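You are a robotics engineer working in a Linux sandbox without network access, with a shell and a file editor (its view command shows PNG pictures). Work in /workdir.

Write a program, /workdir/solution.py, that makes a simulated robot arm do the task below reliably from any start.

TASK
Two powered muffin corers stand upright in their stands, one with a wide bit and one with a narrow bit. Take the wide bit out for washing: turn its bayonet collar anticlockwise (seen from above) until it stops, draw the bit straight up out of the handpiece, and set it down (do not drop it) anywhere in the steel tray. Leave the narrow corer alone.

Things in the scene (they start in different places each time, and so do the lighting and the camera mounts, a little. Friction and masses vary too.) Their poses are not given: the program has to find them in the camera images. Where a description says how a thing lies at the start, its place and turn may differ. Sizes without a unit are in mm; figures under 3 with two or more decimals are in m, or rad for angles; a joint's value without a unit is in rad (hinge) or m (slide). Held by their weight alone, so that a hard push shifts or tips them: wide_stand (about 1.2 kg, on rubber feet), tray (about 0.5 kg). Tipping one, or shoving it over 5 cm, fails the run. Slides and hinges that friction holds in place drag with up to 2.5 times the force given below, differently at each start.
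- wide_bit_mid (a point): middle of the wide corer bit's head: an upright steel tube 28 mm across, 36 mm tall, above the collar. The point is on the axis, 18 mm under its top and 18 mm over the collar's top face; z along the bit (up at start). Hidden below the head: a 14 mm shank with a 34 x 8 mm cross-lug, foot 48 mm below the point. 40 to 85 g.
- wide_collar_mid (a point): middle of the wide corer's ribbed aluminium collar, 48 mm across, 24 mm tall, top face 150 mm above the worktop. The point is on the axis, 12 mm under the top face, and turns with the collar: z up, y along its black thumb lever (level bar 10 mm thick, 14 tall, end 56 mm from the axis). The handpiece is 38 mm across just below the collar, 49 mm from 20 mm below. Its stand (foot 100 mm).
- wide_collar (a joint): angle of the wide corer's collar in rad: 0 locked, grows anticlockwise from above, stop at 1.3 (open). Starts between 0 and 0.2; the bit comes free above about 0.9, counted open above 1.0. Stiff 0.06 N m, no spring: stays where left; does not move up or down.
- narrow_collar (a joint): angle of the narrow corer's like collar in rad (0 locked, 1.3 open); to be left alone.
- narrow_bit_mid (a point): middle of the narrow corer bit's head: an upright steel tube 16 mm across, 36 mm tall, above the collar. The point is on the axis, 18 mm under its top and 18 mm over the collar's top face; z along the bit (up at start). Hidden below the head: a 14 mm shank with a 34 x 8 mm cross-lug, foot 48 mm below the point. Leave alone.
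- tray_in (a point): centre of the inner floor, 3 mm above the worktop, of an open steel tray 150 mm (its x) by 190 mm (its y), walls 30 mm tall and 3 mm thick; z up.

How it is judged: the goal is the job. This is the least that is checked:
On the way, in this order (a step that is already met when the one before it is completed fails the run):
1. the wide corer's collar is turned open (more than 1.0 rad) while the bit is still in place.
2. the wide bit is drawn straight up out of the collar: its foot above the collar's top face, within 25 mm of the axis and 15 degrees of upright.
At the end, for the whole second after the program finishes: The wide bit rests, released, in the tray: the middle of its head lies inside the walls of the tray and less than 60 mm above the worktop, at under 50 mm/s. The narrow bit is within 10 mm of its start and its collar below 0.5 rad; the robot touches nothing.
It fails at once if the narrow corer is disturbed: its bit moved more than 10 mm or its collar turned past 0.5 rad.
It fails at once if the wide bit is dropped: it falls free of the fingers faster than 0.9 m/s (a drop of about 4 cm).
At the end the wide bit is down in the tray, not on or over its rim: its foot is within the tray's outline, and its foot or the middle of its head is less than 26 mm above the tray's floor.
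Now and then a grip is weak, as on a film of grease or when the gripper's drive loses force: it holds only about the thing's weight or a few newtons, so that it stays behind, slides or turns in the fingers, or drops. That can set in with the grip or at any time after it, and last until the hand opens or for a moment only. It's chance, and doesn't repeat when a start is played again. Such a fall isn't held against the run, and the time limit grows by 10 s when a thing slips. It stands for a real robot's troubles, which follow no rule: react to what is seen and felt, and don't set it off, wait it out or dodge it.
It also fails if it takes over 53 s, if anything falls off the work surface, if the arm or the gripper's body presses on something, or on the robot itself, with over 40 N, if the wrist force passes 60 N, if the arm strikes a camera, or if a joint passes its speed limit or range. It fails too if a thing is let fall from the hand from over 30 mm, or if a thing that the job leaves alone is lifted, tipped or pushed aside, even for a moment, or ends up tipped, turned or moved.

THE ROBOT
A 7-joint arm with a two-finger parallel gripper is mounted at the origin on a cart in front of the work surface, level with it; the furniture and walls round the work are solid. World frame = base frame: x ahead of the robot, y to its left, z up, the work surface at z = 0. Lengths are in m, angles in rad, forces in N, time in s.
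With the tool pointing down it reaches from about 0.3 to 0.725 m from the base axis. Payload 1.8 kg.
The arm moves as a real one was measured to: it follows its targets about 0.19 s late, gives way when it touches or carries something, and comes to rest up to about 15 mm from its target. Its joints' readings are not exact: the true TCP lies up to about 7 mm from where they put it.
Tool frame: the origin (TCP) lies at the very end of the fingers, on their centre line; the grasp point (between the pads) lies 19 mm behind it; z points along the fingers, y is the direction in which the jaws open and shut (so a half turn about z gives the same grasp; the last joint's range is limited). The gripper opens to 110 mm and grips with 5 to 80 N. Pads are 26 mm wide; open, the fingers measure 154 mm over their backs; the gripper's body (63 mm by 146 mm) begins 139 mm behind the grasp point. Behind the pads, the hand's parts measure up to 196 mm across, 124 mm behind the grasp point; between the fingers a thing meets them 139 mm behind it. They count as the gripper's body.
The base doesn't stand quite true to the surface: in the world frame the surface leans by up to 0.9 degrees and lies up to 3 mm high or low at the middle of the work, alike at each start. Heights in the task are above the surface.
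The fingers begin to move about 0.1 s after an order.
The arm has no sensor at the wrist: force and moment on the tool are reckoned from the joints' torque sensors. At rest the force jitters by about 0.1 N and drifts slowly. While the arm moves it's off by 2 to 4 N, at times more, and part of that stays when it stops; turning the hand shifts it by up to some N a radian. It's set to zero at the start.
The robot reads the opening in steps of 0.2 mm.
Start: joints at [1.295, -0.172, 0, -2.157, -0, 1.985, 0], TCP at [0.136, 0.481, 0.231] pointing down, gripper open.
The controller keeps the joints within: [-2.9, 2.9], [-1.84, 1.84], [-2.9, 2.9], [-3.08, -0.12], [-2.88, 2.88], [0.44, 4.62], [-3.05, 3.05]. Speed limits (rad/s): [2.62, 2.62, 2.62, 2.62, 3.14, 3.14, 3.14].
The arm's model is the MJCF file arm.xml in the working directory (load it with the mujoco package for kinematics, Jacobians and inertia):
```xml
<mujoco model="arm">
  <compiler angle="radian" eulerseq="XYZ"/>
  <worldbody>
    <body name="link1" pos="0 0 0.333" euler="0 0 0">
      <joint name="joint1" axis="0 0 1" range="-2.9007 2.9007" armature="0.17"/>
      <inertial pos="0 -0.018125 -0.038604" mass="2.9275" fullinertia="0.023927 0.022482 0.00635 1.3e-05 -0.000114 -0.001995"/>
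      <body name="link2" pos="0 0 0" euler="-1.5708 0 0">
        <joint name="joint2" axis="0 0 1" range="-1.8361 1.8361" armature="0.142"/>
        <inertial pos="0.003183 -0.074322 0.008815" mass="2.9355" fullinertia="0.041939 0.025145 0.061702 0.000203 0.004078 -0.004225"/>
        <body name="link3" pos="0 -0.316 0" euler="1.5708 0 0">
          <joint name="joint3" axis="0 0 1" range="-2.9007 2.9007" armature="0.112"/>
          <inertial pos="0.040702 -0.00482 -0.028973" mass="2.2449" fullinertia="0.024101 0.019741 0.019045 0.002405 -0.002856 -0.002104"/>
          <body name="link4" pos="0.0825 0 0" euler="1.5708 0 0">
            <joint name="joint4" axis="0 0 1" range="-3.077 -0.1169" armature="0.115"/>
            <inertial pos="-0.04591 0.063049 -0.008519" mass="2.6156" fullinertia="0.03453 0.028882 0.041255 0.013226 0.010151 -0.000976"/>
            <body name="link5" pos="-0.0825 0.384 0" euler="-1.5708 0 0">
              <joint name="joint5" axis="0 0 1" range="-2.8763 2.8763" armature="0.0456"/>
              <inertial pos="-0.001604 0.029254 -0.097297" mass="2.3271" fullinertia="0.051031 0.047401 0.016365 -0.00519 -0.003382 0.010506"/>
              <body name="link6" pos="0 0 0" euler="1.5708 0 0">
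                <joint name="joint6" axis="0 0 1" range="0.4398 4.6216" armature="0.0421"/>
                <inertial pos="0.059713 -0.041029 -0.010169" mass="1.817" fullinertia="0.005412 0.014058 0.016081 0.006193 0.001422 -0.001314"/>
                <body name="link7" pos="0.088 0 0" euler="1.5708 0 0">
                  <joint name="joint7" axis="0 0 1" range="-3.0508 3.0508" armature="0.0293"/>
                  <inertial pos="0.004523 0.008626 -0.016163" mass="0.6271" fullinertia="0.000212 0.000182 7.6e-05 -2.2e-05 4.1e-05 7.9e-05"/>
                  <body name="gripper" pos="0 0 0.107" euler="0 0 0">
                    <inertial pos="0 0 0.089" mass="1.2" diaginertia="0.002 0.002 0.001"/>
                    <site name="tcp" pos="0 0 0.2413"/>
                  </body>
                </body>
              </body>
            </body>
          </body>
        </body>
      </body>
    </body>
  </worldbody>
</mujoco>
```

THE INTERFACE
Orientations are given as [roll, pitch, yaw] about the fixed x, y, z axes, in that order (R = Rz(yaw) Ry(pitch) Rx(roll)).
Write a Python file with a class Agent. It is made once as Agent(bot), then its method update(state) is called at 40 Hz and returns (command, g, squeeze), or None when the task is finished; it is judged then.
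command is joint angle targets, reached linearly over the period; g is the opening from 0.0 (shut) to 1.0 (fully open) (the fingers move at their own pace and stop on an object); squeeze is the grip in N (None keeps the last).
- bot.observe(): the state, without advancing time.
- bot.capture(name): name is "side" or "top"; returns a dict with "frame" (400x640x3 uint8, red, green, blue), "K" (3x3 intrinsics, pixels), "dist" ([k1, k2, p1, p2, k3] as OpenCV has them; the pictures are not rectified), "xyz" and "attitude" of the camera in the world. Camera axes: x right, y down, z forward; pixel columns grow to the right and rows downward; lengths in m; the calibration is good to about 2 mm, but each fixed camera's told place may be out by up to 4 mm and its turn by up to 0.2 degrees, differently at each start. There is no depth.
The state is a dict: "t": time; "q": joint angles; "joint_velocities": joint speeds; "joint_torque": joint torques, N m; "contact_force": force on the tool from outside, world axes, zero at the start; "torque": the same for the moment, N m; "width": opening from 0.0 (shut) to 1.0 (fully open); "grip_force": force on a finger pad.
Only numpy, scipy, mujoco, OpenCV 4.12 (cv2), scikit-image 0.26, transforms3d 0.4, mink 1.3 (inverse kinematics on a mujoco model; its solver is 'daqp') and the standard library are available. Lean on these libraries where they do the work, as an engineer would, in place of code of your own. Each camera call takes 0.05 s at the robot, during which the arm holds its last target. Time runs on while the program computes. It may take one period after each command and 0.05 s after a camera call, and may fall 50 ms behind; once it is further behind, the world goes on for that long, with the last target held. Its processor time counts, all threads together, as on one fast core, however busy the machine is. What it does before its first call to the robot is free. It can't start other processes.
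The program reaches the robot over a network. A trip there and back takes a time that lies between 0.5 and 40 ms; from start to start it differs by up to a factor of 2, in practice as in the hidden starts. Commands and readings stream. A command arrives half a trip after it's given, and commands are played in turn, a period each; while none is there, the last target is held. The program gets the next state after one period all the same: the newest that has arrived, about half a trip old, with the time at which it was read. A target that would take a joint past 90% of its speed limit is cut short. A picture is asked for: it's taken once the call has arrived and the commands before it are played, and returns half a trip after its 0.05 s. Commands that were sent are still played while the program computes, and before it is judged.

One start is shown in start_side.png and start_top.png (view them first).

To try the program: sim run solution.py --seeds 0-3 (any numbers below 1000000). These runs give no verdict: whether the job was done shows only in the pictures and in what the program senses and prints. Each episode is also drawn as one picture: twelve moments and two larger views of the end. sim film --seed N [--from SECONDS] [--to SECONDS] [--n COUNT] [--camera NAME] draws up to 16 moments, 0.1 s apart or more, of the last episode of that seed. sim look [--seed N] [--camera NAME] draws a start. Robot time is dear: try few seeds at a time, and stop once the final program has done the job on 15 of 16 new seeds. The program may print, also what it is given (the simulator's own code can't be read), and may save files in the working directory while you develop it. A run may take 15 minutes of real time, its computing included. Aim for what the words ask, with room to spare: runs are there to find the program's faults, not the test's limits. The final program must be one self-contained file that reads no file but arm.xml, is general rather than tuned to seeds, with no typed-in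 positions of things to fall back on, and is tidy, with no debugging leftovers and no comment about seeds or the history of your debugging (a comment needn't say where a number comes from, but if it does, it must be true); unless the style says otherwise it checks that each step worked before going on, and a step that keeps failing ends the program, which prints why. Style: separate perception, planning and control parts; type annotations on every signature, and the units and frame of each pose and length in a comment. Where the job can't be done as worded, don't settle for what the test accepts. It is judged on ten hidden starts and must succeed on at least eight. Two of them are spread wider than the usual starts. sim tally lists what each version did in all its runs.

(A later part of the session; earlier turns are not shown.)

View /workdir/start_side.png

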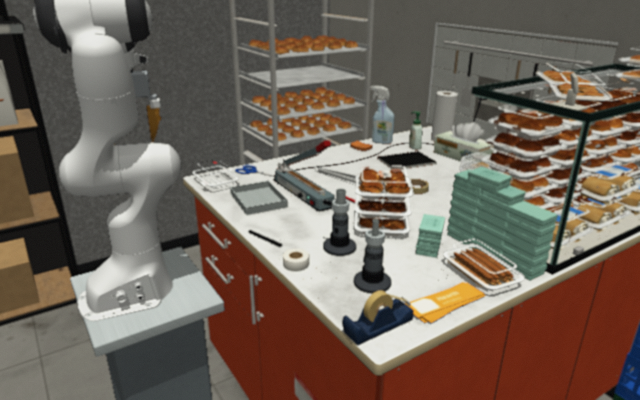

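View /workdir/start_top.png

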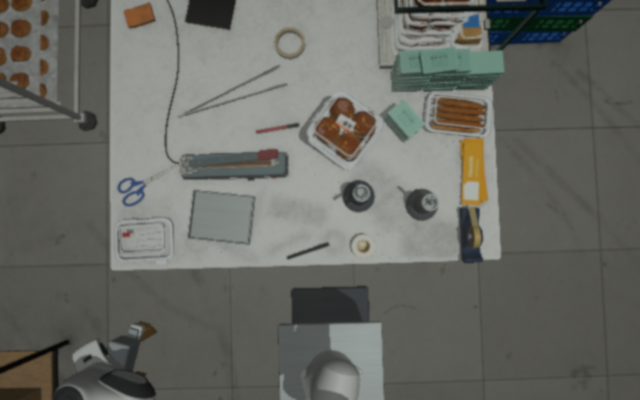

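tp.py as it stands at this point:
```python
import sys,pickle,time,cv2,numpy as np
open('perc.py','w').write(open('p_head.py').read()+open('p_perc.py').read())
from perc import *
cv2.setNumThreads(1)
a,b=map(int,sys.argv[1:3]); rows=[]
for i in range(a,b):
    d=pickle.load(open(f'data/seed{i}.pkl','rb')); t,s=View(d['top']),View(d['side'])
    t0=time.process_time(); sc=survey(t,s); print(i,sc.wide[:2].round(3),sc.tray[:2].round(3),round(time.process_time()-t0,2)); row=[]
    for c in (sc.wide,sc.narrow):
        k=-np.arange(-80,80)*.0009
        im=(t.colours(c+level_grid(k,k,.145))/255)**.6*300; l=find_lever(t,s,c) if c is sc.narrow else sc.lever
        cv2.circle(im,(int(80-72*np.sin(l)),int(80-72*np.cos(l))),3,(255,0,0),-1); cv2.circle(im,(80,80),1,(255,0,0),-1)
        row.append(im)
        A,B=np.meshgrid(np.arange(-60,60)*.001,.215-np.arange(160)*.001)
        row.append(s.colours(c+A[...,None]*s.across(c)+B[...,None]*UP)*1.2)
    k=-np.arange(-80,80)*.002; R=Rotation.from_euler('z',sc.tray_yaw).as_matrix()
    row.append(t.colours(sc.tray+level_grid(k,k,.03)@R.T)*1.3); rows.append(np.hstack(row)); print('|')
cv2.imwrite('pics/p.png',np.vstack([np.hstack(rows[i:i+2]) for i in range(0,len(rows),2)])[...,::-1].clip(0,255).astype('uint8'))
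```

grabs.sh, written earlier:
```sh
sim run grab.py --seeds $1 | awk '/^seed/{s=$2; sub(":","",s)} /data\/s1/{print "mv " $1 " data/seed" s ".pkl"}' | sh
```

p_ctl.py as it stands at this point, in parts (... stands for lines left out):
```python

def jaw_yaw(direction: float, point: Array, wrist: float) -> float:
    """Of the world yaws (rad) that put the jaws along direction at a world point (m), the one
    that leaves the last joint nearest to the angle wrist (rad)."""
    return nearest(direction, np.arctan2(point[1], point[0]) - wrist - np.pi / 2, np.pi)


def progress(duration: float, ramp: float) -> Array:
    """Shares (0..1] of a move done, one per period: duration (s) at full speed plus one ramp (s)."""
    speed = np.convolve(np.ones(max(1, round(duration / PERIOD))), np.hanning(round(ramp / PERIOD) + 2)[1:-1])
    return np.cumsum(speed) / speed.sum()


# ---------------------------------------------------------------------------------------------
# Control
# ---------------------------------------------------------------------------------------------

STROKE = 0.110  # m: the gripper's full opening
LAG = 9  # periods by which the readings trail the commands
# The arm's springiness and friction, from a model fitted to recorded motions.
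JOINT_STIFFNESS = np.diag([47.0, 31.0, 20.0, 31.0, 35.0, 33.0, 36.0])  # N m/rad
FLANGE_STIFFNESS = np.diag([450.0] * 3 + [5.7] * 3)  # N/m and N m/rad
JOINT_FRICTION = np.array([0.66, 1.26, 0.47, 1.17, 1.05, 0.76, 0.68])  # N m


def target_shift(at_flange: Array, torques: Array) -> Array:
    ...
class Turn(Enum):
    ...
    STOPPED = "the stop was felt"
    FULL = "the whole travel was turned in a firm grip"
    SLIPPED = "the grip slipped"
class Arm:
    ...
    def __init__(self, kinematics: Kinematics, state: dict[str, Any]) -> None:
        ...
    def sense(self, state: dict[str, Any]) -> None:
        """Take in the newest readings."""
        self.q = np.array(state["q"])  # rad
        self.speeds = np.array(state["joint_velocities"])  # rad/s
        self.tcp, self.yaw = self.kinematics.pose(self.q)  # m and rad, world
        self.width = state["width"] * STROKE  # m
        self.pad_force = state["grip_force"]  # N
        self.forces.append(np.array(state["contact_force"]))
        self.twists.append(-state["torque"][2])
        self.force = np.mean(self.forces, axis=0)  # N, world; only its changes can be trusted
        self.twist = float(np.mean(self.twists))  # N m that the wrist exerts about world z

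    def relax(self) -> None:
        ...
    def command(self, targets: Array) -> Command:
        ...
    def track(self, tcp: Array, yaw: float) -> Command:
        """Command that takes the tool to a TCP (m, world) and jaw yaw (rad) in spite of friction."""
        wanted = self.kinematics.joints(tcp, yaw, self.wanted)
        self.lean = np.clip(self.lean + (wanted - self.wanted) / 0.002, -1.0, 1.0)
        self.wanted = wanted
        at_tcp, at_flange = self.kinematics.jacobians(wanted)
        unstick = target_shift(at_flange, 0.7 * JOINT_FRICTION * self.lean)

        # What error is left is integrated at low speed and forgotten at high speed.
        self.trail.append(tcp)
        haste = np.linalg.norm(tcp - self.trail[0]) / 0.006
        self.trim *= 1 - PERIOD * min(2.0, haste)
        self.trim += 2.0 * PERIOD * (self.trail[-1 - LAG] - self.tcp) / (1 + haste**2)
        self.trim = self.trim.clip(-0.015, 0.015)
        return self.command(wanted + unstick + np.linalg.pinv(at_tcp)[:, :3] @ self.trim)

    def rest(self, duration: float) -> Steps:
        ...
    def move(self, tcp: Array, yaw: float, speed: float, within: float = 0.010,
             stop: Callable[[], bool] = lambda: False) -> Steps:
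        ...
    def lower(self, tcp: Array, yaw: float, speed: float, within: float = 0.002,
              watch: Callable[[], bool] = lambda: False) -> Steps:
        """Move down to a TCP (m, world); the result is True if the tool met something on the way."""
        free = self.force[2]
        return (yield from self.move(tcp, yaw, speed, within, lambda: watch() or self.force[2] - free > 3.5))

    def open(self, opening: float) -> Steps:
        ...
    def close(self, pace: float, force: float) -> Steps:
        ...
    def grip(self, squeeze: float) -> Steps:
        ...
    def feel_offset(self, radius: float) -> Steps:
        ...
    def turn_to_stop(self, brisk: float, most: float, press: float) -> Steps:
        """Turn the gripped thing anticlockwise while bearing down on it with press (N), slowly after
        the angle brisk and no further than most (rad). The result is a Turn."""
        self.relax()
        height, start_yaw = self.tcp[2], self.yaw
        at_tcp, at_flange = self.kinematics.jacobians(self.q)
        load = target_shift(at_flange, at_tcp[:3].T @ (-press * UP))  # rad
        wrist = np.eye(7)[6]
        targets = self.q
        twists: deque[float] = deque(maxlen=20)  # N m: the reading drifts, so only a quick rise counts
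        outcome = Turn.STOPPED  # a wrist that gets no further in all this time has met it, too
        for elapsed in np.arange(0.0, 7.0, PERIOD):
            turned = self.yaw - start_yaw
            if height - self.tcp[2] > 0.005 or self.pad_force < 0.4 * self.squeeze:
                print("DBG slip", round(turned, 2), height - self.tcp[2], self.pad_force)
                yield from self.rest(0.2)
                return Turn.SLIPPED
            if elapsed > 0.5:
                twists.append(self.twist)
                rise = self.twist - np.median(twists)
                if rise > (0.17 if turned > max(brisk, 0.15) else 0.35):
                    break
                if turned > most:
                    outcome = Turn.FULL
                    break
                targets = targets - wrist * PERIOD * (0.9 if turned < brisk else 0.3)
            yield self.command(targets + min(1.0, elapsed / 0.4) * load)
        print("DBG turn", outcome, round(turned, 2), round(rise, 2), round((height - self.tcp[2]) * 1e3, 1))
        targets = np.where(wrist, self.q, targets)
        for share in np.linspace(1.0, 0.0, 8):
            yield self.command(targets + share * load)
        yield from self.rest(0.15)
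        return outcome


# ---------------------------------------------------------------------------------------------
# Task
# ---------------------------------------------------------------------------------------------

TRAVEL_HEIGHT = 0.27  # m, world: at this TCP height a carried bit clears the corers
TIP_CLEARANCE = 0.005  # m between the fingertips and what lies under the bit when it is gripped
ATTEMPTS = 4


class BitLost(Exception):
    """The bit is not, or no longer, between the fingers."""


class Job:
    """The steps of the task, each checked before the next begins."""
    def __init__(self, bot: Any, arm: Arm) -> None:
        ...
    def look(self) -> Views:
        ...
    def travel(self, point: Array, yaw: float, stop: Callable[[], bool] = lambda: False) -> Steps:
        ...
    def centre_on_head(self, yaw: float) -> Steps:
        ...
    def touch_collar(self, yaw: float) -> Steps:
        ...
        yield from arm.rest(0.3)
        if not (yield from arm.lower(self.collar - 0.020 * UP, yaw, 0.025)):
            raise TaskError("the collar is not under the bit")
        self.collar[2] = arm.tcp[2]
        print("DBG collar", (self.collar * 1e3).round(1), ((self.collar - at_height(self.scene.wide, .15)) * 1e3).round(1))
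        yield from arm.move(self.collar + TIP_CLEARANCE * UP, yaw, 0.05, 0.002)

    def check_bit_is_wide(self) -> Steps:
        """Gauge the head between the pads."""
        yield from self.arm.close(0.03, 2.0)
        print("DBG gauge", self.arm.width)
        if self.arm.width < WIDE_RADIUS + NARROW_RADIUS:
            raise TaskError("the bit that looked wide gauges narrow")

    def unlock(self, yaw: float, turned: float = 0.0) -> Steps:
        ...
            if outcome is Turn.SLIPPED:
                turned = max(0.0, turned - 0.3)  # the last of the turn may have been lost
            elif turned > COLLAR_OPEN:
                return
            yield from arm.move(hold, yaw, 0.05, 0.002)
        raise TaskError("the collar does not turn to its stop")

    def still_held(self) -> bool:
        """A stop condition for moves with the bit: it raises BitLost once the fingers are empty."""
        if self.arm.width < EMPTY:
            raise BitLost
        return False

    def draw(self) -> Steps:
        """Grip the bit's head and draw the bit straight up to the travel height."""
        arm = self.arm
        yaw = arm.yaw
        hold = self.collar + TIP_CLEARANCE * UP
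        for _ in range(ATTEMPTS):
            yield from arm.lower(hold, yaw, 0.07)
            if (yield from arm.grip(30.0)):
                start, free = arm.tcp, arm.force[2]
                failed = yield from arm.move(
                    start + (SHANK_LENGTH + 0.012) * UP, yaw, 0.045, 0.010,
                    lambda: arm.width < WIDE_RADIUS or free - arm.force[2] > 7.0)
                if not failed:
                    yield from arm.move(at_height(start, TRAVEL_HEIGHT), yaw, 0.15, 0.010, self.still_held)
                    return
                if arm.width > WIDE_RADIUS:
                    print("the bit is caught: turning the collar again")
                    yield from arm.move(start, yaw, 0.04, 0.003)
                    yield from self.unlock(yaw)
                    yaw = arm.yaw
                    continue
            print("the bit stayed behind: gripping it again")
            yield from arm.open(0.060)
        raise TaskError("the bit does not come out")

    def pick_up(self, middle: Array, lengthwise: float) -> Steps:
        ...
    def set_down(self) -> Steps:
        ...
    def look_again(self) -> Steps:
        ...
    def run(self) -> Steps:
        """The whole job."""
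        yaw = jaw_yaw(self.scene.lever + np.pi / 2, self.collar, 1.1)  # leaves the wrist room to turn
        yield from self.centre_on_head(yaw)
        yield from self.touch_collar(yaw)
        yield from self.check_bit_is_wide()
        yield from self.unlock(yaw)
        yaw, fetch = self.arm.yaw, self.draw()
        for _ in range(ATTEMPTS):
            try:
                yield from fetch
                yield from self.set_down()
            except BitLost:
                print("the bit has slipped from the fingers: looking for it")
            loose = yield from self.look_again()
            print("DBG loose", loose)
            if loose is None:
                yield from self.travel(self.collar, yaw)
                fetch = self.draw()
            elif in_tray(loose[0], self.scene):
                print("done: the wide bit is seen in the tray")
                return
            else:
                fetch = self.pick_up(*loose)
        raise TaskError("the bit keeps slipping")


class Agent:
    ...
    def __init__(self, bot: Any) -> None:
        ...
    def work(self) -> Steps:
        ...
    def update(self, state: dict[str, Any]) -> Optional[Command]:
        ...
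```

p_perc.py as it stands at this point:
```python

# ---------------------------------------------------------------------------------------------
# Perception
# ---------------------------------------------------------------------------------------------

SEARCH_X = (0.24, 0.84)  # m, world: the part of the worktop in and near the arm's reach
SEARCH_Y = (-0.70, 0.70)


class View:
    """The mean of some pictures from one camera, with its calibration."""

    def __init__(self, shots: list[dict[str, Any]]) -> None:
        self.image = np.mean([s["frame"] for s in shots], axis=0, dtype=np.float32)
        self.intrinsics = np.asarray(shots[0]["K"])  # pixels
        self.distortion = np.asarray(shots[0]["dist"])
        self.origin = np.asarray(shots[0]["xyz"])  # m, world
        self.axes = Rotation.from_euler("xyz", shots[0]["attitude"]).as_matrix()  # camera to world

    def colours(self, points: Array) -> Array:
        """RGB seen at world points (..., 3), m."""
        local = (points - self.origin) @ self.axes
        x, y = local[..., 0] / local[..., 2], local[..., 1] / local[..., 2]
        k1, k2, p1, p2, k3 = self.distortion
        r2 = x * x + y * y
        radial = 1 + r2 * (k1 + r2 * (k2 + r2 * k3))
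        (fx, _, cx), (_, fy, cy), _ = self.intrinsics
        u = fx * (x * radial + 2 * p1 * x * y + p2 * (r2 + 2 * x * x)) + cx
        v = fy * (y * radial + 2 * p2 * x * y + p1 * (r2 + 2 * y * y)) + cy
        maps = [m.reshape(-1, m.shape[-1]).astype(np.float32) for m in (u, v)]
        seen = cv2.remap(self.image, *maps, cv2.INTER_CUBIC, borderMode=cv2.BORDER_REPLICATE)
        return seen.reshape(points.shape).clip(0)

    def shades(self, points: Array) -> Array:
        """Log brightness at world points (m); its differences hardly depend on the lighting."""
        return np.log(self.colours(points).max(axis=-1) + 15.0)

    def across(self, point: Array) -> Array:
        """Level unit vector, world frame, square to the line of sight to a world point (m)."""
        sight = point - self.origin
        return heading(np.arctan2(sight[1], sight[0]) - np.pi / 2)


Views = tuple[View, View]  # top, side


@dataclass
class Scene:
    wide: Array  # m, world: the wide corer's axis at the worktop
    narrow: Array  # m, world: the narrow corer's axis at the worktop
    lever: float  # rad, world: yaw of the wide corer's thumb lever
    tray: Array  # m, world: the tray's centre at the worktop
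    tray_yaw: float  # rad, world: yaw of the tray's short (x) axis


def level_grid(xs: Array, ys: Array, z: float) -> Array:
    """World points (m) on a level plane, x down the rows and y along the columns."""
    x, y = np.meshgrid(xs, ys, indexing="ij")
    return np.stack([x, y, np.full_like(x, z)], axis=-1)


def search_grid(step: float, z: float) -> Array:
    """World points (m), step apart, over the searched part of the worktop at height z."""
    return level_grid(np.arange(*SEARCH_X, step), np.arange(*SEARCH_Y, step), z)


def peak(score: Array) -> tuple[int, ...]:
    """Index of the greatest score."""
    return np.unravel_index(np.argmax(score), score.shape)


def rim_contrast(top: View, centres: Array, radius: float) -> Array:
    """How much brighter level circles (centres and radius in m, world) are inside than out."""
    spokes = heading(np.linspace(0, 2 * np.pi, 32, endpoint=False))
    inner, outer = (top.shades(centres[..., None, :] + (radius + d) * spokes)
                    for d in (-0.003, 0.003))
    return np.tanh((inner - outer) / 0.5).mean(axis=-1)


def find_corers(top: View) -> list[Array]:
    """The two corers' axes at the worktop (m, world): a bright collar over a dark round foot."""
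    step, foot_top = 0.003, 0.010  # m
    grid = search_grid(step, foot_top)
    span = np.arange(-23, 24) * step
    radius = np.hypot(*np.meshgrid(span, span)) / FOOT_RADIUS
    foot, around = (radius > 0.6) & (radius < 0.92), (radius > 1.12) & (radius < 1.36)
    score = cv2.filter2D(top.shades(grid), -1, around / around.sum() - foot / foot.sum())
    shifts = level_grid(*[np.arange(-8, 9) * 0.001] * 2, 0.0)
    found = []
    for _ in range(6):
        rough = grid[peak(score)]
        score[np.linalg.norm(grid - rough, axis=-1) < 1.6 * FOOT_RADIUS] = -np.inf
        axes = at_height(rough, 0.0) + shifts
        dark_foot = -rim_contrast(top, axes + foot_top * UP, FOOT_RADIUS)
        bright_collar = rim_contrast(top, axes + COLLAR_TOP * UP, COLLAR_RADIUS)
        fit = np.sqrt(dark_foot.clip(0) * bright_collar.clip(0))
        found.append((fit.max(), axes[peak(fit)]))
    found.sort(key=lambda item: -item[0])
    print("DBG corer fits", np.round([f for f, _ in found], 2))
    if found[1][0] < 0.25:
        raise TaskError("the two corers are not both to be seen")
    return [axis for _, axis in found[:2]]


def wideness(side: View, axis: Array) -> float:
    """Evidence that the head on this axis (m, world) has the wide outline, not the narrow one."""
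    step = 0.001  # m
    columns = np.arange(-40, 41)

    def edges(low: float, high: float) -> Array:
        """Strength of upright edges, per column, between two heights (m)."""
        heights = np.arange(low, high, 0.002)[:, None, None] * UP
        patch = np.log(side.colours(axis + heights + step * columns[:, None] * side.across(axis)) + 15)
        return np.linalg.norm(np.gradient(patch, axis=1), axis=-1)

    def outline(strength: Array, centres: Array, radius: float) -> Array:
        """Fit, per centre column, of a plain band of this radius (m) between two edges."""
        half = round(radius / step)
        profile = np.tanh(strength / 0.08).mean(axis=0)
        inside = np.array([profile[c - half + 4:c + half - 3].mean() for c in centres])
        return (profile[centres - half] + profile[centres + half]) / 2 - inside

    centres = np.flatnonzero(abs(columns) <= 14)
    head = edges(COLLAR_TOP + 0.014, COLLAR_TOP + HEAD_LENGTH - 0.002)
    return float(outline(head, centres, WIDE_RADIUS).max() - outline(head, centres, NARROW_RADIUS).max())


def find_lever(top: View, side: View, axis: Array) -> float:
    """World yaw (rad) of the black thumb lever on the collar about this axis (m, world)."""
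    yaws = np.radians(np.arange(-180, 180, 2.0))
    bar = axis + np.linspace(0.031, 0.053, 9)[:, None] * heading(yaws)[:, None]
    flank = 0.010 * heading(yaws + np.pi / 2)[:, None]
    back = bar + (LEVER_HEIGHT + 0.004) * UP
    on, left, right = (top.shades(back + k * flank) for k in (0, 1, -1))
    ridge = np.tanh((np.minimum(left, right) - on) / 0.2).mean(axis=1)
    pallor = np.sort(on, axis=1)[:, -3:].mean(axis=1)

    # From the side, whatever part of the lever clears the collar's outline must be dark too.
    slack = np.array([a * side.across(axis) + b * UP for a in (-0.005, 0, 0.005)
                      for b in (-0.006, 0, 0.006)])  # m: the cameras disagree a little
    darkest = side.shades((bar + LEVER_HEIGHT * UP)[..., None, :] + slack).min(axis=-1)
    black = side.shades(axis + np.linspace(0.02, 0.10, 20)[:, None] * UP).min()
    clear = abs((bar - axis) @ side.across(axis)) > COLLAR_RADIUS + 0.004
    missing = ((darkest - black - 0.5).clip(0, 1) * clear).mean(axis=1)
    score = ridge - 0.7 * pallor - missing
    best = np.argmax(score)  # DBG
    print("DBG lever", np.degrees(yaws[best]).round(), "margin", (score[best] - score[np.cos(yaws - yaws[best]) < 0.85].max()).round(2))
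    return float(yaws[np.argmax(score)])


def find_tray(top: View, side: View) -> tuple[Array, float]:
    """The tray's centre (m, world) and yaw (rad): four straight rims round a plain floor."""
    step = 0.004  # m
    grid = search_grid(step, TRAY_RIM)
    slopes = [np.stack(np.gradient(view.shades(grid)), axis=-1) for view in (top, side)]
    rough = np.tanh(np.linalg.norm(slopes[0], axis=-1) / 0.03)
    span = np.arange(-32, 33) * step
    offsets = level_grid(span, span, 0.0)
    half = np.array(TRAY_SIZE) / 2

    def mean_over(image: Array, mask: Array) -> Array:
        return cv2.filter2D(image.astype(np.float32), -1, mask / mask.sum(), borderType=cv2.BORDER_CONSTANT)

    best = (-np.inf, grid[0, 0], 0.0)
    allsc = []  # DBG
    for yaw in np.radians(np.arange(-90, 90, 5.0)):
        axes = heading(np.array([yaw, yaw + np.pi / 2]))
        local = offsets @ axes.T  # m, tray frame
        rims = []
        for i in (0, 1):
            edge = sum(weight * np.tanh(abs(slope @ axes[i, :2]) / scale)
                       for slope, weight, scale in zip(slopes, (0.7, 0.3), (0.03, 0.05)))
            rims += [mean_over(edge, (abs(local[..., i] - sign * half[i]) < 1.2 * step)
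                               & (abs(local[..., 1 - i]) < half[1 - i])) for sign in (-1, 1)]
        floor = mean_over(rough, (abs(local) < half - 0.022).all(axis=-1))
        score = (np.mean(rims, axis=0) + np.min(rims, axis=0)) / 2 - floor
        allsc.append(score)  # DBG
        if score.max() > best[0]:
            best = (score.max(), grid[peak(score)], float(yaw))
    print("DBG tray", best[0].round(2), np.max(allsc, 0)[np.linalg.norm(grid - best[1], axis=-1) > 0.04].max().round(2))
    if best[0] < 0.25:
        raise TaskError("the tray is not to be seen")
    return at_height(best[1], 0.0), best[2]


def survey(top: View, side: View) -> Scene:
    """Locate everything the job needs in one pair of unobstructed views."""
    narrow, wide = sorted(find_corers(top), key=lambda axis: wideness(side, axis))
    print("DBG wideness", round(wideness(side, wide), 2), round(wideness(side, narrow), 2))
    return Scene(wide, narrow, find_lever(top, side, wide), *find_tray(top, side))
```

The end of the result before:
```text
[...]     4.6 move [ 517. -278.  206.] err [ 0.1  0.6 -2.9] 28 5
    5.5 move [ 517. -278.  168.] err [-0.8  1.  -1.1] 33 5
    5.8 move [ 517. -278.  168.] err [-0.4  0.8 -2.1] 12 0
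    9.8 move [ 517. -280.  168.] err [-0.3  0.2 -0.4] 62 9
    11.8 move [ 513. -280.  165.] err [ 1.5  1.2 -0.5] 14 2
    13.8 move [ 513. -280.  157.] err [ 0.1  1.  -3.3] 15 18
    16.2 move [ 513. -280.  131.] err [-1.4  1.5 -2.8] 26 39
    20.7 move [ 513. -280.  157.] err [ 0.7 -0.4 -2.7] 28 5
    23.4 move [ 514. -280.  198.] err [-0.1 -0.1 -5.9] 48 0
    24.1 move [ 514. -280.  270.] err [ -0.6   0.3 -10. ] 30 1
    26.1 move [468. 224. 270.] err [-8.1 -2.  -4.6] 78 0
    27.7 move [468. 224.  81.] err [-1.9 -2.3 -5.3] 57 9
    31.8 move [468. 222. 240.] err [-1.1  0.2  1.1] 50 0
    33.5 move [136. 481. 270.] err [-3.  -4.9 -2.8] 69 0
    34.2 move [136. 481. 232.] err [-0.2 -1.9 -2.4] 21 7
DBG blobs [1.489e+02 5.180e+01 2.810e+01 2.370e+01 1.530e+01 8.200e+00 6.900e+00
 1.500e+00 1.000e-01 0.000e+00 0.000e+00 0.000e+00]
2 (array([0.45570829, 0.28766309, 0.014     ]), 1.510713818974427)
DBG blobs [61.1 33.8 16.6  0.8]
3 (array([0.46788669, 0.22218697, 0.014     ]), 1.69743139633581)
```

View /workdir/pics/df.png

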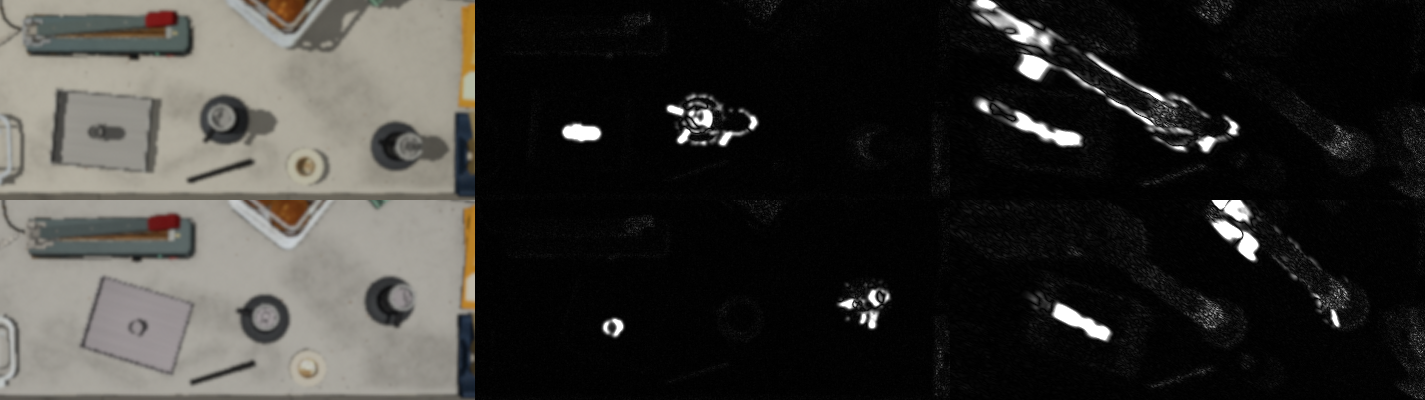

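```bash
cd /workdir; python - <<'E'
def rep(a,b):
    global s
    assert s.count(a)==1,(s.count(a),a); s=s.replace(a,b)
s=open('p_ctl.py').read()
rep('''        free = self.force[2]
        return (yield from self.move(tcp, yaw, speed, within, lambda: watch() or self.force[2] - free > 3.5))
''','''        heights, lifts = [self.tcp[2]] * 3, [self.force[2]] * 9  # m and N, one per period

        def met() -> bool:
            """The force reading wanders in motion, so a small rise counts only with a stall."""
            heights.append(self.tcp[2])
            lifts.append(self.force[2])
            stalled = heights[-3] - heights[-1] < 0.0004
            jolt, load = lifts[-1] - lifts[-9], lifts[-1] - lifts[0]
            under_way = len(heights) > 2 * LAG
            return watch() or load > 12.0 or (stalled and (load > 6.5 or (under_way and jolt > 3.0)))

        return (yield from self.move(tcp, yaw, speed, within, met))
''')
rep("[:, :3] @ self.trim)","[:, :3] @ (self.trim + SAG * UP))")
rep("# The arm's springiness","SAG = 0.002  # m by which the tool tends to settle under its target\n# The arm's springiness")
rep('''        self.q = np.array(state["q"])''','''        self.time = state["t"]  # s
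        self.q = np.array(state["q"])''')
rep("if turned > most:","if turned > most or self.q[6] < -WRIST_RANGE:")
rep("LAG = 9","WRIST_RANGE = 2.85  # rad either way that the last joint is allowed\nLAG = 9")
a=s.index('    def check_bit_is_wide'); b=s.index('    def still_held')
s=s[:a]+'''    def find_by_touch(self) -> Steps:
        """Centre the hand on the wide corer and gauge its bit; the result is the jaw yaw (rad, world)."""
        for _ in range(2):
            self.collar = at_height(self.scene.wide, COLLAR_TOP)
            yaw = collar_grip_yaw(self.scene.lever, self.collar)
            yield from self.centre_on_head(yaw)
            yield from self.touch_collar(yaw)
            yield from self.arm.close(0.03, 2.0)
            print("DBG gauge", self.arm.width)
            if self.arm.width > WIDE_RADIUS + NARROW_RADIUS:
                return yaw
            print("the bit that looked wide gauges narrow")
            yield from self.arm.open(0.060)
            self.scene = replace(self.scene, wide=self.scene.narrow, narrow=self.scene.wide,
                                 lever=find_lever(*self.first_views, self.scene.narrow))
        raise TaskError("neither bit gauges wide")

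    def unlock(self, yaw: float, turned: float = 0.0) -> Steps:
        """Grip the collar, the jaws at yaw (rad, world), and turn it to its stop; an earlier try
        may have turned it by up to turned (rad).

        By its own weight the stand resists hardly more than the collar does, so it is held down."""
        arm = self.arm
        hold = self.collar - 0.022 * UP  # m, world: fingertips at the collar's lower edge
        clear = 2 * COLLAR_RADIUS + 0.018  # m of opening
        doubt = turned  # rad of the hand's turn that the collar may not have followed
        yield from arm.open(clear)
        if (yield from arm.lower(hold, yaw, 0.06)):
            print("a finger has met the lever: coming in across")
            yield from arm.move(self.collar + 0.012 * UP, yaw, 0.06)
            yaw = collar_grip_yaw(yaw, self.collar)
            yield from arm.move(self.collar + 0.012 * UP, yaw, 0.06, 0.002)
            if (yield from arm.lower(hold, yaw, 0.06)):
                raise TaskError("the fingers are blocked on the way down to the collar")
        for _ in range(ATTEMPTS):
            outcome = Turn.SLIPPED
            if (yield from arm.grip(45.0)):
                most = COLLAR_TRAVEL + 0.12 - turned + doubt
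                outcome = yield from arm.turn_to_stop(0.85 - turned, most, 22.0)
            gained, yaw = arm.yaw - yaw, arm.yaw
            turned += gained
            yield from arm.open(clear)
            print(f"collar turned by {turned:.2f} rad: {outcome.value}")
            if outcome is Turn.SLIPPED:
                doubt += min(gained, 0.4)
            elif turned > COLLAR_OPEN + 0.05:
                return
            yield from arm.move(hold, yaw, 0.06, 0.002)
        raise TaskError("the collar does not turn to its stop")

'''+s[b:]
rep("lambda: arm.width < WIDE_RADIUS or","lambda: arm.width < EMPTY or")
rep("if arm.width > WIDE_RADIUS:","if arm.width >= EMPTY:")
rep("yield from self.unlock(yaw)\n                    yaw","yield from self.unlock(yaw, COLLAR_OPEN + 0.05)\n                    yaw")
a=s.index('        yaw = jaw_yaw(self.scene.lever'); b=s.index('        yaw, fetch')
s=s[:a]+'''        yaw = yield from self.find_by_touch()
        yield from self.unlock(yaw)
'''+s[b:]
rep('''                yield from self.set_down()
''','''                yield from self.set_down()
                if self.arm.time > TIME_LIMIT - 8.0:
                    yield from self.arm.move(self.arm.tcp + 0.08 * UP, self.arm.yaw, 0.2, 0.03)
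                    print("done: the wide bit was felt to land in the tray; no time is left to look")
                    return
''')
rep("ATTEMPTS = 4\n","ATTEMPTS = 4\nTIME_LIMIT = 53.0  # s\n")
rep('''def progress(''','''def collar_grip_yaw(lever: float, axis: Array) -> float:
    """Jaw yaw (rad, world) square to the lever's yaw on a collar at axis (m, world), chosen so
    that the wrist has room to turn anticlockwise."""
    return jaw_yaw(lever + np.pi / 2, axis, 1.1)


def progress(''')
open('p_ctl.py','w').write(s)

s=open('p_perc.py').read()
rep('''        found.append((fit.max(), axes[peak(fit)]))''','''        found.append((fit.max(), axes[peak(fit)]))
        if fit.max() > .17: print("DBG c", fit.max().round(2), dark_foot[peak(fit)].round(2))''')
open('p_perc.py','w').write(s)
E
sed -i 's/range(3)/range(2)/' grab.py; sh grabs.sh 16-47; python tp.py 16 32 | tr '\n|' ' \n' | sed 's/DBG//g;s/corer fits[^]]*]//'; cp pics/p.png pics/p1.png;  python tp.py 32 48 | tr '\n|' ' \n' | sed 's/DBG//g;s/corer fits[^]]*]//'
```

View /workdir/pics/p1.png

View /workdir/pics/p.png

```text
 c 0.8 0.8  c 0.46 0.65    wideness 0.15 -0.21  lever 90.0 margin 0.67  tray 0.8 0.31 16 [ 0.583 -0.302] [0.456 0.18 ] 0.76  lever 130.0 margin 0.58 
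  c 0.73 0.75  c 0.5 0.67    wideness 0.13 -0.31  lever 90.0 margin 0.74  tray 0.74 0.4 17 [ 0.516 -0.077] [0.428 0.284] 0.69  lever 138.0 margin 0.23 
  c 0.8 0.76  c 0.62 0.66  c 0.19 0.23    wideness 0.26 0.01  lever 70.0 margin 1.75  tray 0.78 0.33 18 [ 0.526 -0.216] [0.44  0.276] 0.68  lever 118.0 margin 1.06 
  c 0.65 0.7  c 0.74 0.71  c 0.19 0.22    wideness 0.2 -0.37  lever 74.0 margin 1.34  tray 0.76 0.41 19 [ 0.527 -0.206] [0.46  0.312] 0.67  lever 114.0 margin 0.81 
  c 0.76 0.73  c 0.27 0.38    wideness -0.01 -0.35  lever 92.0 margin 0.03  tray 0.58 0.3 20 [ 0.49  -0.329] [0.436 0.248] 0.68  lever 136.0 margin 1.0 
  c 0.55 0.65  c 0.66 0.7  c 0.19 0.18  c 0.2 0.22    wideness -0.02 -0.37  lever 76.0 margin 0.8  tray 0.63 0.34 21 [0.566 0.017] [0.472 0.216] 0.69  lever 96.0 margin 0.31 
  c 0.78 0.74  c 0.6 0.66  c 0.19 0.19    wideness 0.25 -0.14  lever 102.0 margin 0.77  tray 0.86 0.39 22 [ 0.587 -0.196] [0.488 0.264] 0.68  lever 108.0 margin 1.01 
  c 0.74 0.73  c 0.57 0.54  c 0.19 0.27    wideness 0.15 -0.26  lever 76.0 margin 0.71  tray 0.53 0.38 23 [0.588 0.017] [0.476 0.24 ] 0.67  lever 64.0 margin 1.46 
  c 0.43 0.62  c 0.73 0.71    wideness 0.15 -0.18  lever 110.0 margin 0.69  tray 0.75 0.37 24 [ 0.567 -0.327] [0.424 0.272] 0.69  lever 90.0 margin 1.1 
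  c 0.46 0.57  c 0.65 0.63    wideness 0.22 -0.33  lever 88.0 margin 0.34  tray 0.47 0.33 25 [ 0.497 -0.124] [0.48  0.244] 0.66  lever 102.0 margin 0.1 
  c 0.74 0.72  c 0.54 0.62  c 0.18 0.21    wideness 0.13 -0.55  lever 114.0 margin 0.74  tray 0.77 0.3 26 [ 0.533 -0.005] [0.472 0.224] 0.66  lever 64.0 margin 1.19 
  c 0.79 0.78  c 0.63 0.7  c 0.19 0.19    wideness 0.17 0.01  lever 96.0 margin 1.16  tray 0.77 0.34 27 [ 0.438 -0.233] [0.452 0.332] 0.67  lever 54.0 margin 1.15 
  c 0.79 0.78  c 0.59 0.71    wideness 0.01 -0.2  lever 68.0 margin 0.96  tray 0.75 0.41 28 [0.538 0.006] [0.472 0.284] 0.66  lever 134.0 margin 0.52 
  c 0.8 0.76  c 0.58 0.68  c 0.21 0.2  c 0.19 0.21    wideness 0.1 -0.33  lever 80.0 margin 1.04  tray 0.76 0.32 29 [0.487 0.049] [0.468 0.26 ] 0.68  lever 82.0 margin 0.79 
  c 0.73 0.74  c 0.57 0.7  c 0.19 0.19  c 0.17 0.17    wideness -0.07 -0.14  lever 62.0 margin 0.8  tray 0.64 0.32 30 [ 0.522 -0.222] [0.464 0.316] 0.69  lever 104.0 margin 1.38 
  c 0.57 0.69  c 0.77 0.78    wideness 0.14 -0.01  lever 118.0 margin 1.41  tray 0.75 0.32 31 [ 0.576 -0.189] [0.488 0.152] 0.68  lever 92.0 margin 0.72 
  c 0.49 0.67  c 0.77 0.73  c 0.21 0.2    wideness 0.21 -0.1  lever 86.0 margin 0.69  tray 0.76 0.33 32 [ 0.446 -0.298] [0.492 0.352] 0.77  lever 116.0 margin 0.96 
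  c 0.73 0.73  c 0.5 0.68  c 0.19 0.17    wideness -0.04 -0.08  lever 76.0 margin 1.19  tray 0.75 0.37 33 [ 0.447 -0.31 ] [0.492 0.3  ] 0.65  lever 116.0 margin 0.84 
  c 0.69 0.68  c 0.61 0.63    wideness 0.03 -0.07  lever 104.0 margin 0.83  tray 0.78 0.37 34 [0.48  0.039] [0.476 0.236] 0.67  lever 104.0 margin 0.58 
  c 0.7 0.68  c 0.58 0.58    wideness 0.25 -0.36  lever 118.0 margin 0.89  tray 0.76 0.29 35 [ 0.578 -0.168] [0.484 0.208] 0.65  lever 96.0 margin 1.0 
  c 0.7 0.71  c 0.55 0.61  c 0.18 0.17    wideness 0.21 -0.32  lever 92.0 margin 1.03  tray 0.77 0.41 36 [0.575 0.02 ] [0.44  0.328] 0.66  lever 114.0 margin 0.44 
  c 0.8 0.77  c 0.63 0.69  c 0.18 0.21    wideness 0.07 -0.23  lever 110.0 margin 1.02  tray 0.7 0.41 37 [ 0.454 -0.225] [0.492 0.152] 0.67  lever 80.0 margin 1.04 
  c 0.71 0.71  c 0.54 0.62    wideness -0.0 -0.33  lever 104.0 margin 0.81  tray 0.8 0.33 38 [0.519 0.048] [0.428 0.268] 0.68  lever 78.0 margin 0.95 
  c 0.79 0.77  c 0.6 0.67    wideness 0.32 -0.15  lever 84.0 margin 0.82  tray 0.8 0.39 39 [ 0.583 -0.216] [0.492 0.272] 0.69  lever 76.0 margin 0.89 
  c 0.75 0.72  c 0.55 0.63  c 0.18 0.19    wideness 0.26 -0.12  lever 72.0 margin 1.01  tray 0.74 0.37 40 [ 0.488 -0.263] [0.436 0.28 ] 0.66  lever 86.0 margin 0.98 
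  c 0.5 0.65  c 0.72 0.69    wideness 0.33 -0.23  lever 116.0 margin 0.87  tray 0.73 0.32 41 [0.47  0.133] [0.46  0.328] 0.67  lever 120.0 margin 0.47 
  c 0.65 0.66  c 0.61 0.63    wideness 0.17 -0.23  lever 108.0 margin 0.54  tray 0.76 0.37 42 [ 0.529 -0.096] [0.448 0.336] 0.69  lever 112.0 margin 0.54 
  c 0.79 0.79  c 0.59 0.68  c 0.19 0.19    wideness 0.03 -0.32  lever 120.0 margin 0.78  tray 0.72 0.42 43 [ 0.476 -0.034] [0.456 0.3  ] 0.68  lever 82.0 margin 0.63 
  c 0.8 0.79  c 0.58 0.72  c 0.18 0.17    wideness 0.12 0.04  lever 128.0 margin 0.81  tray 0.54 0.34 44 [ 0.539 -0.05 ] [0.44  0.276] 0.67  lever 82.0 margin 0.42 
  c 0.75 0.75  c 0.54 0.68  c 0.23 0.21    wideness 0.13 -0.31  lever 110.0 margin 0.69  tray 0.6 0.42 45 [ 0.519 -0.052] [0.44  0.296] 0.68  lever 100.0 margin 1.2 
  c 0.74 0.76  c 0.53 0.68    wideness 0.07 -0.09  lever 110.0 margin 0.97  tray 0.71 0.43 46 [0.553 0.026] [0.468 0.28 ] 0.7  lever 126.0 margin 0.2 
  c 0.76 0.74  c 0.58 0.68    wideness 0.18 -0.07  lever 68.0 margin 0.93  tray 0.71 0.29 47 [0.517 0.141] [0.48  0.344] 0.69  lever 134.0 margin 1.2
```

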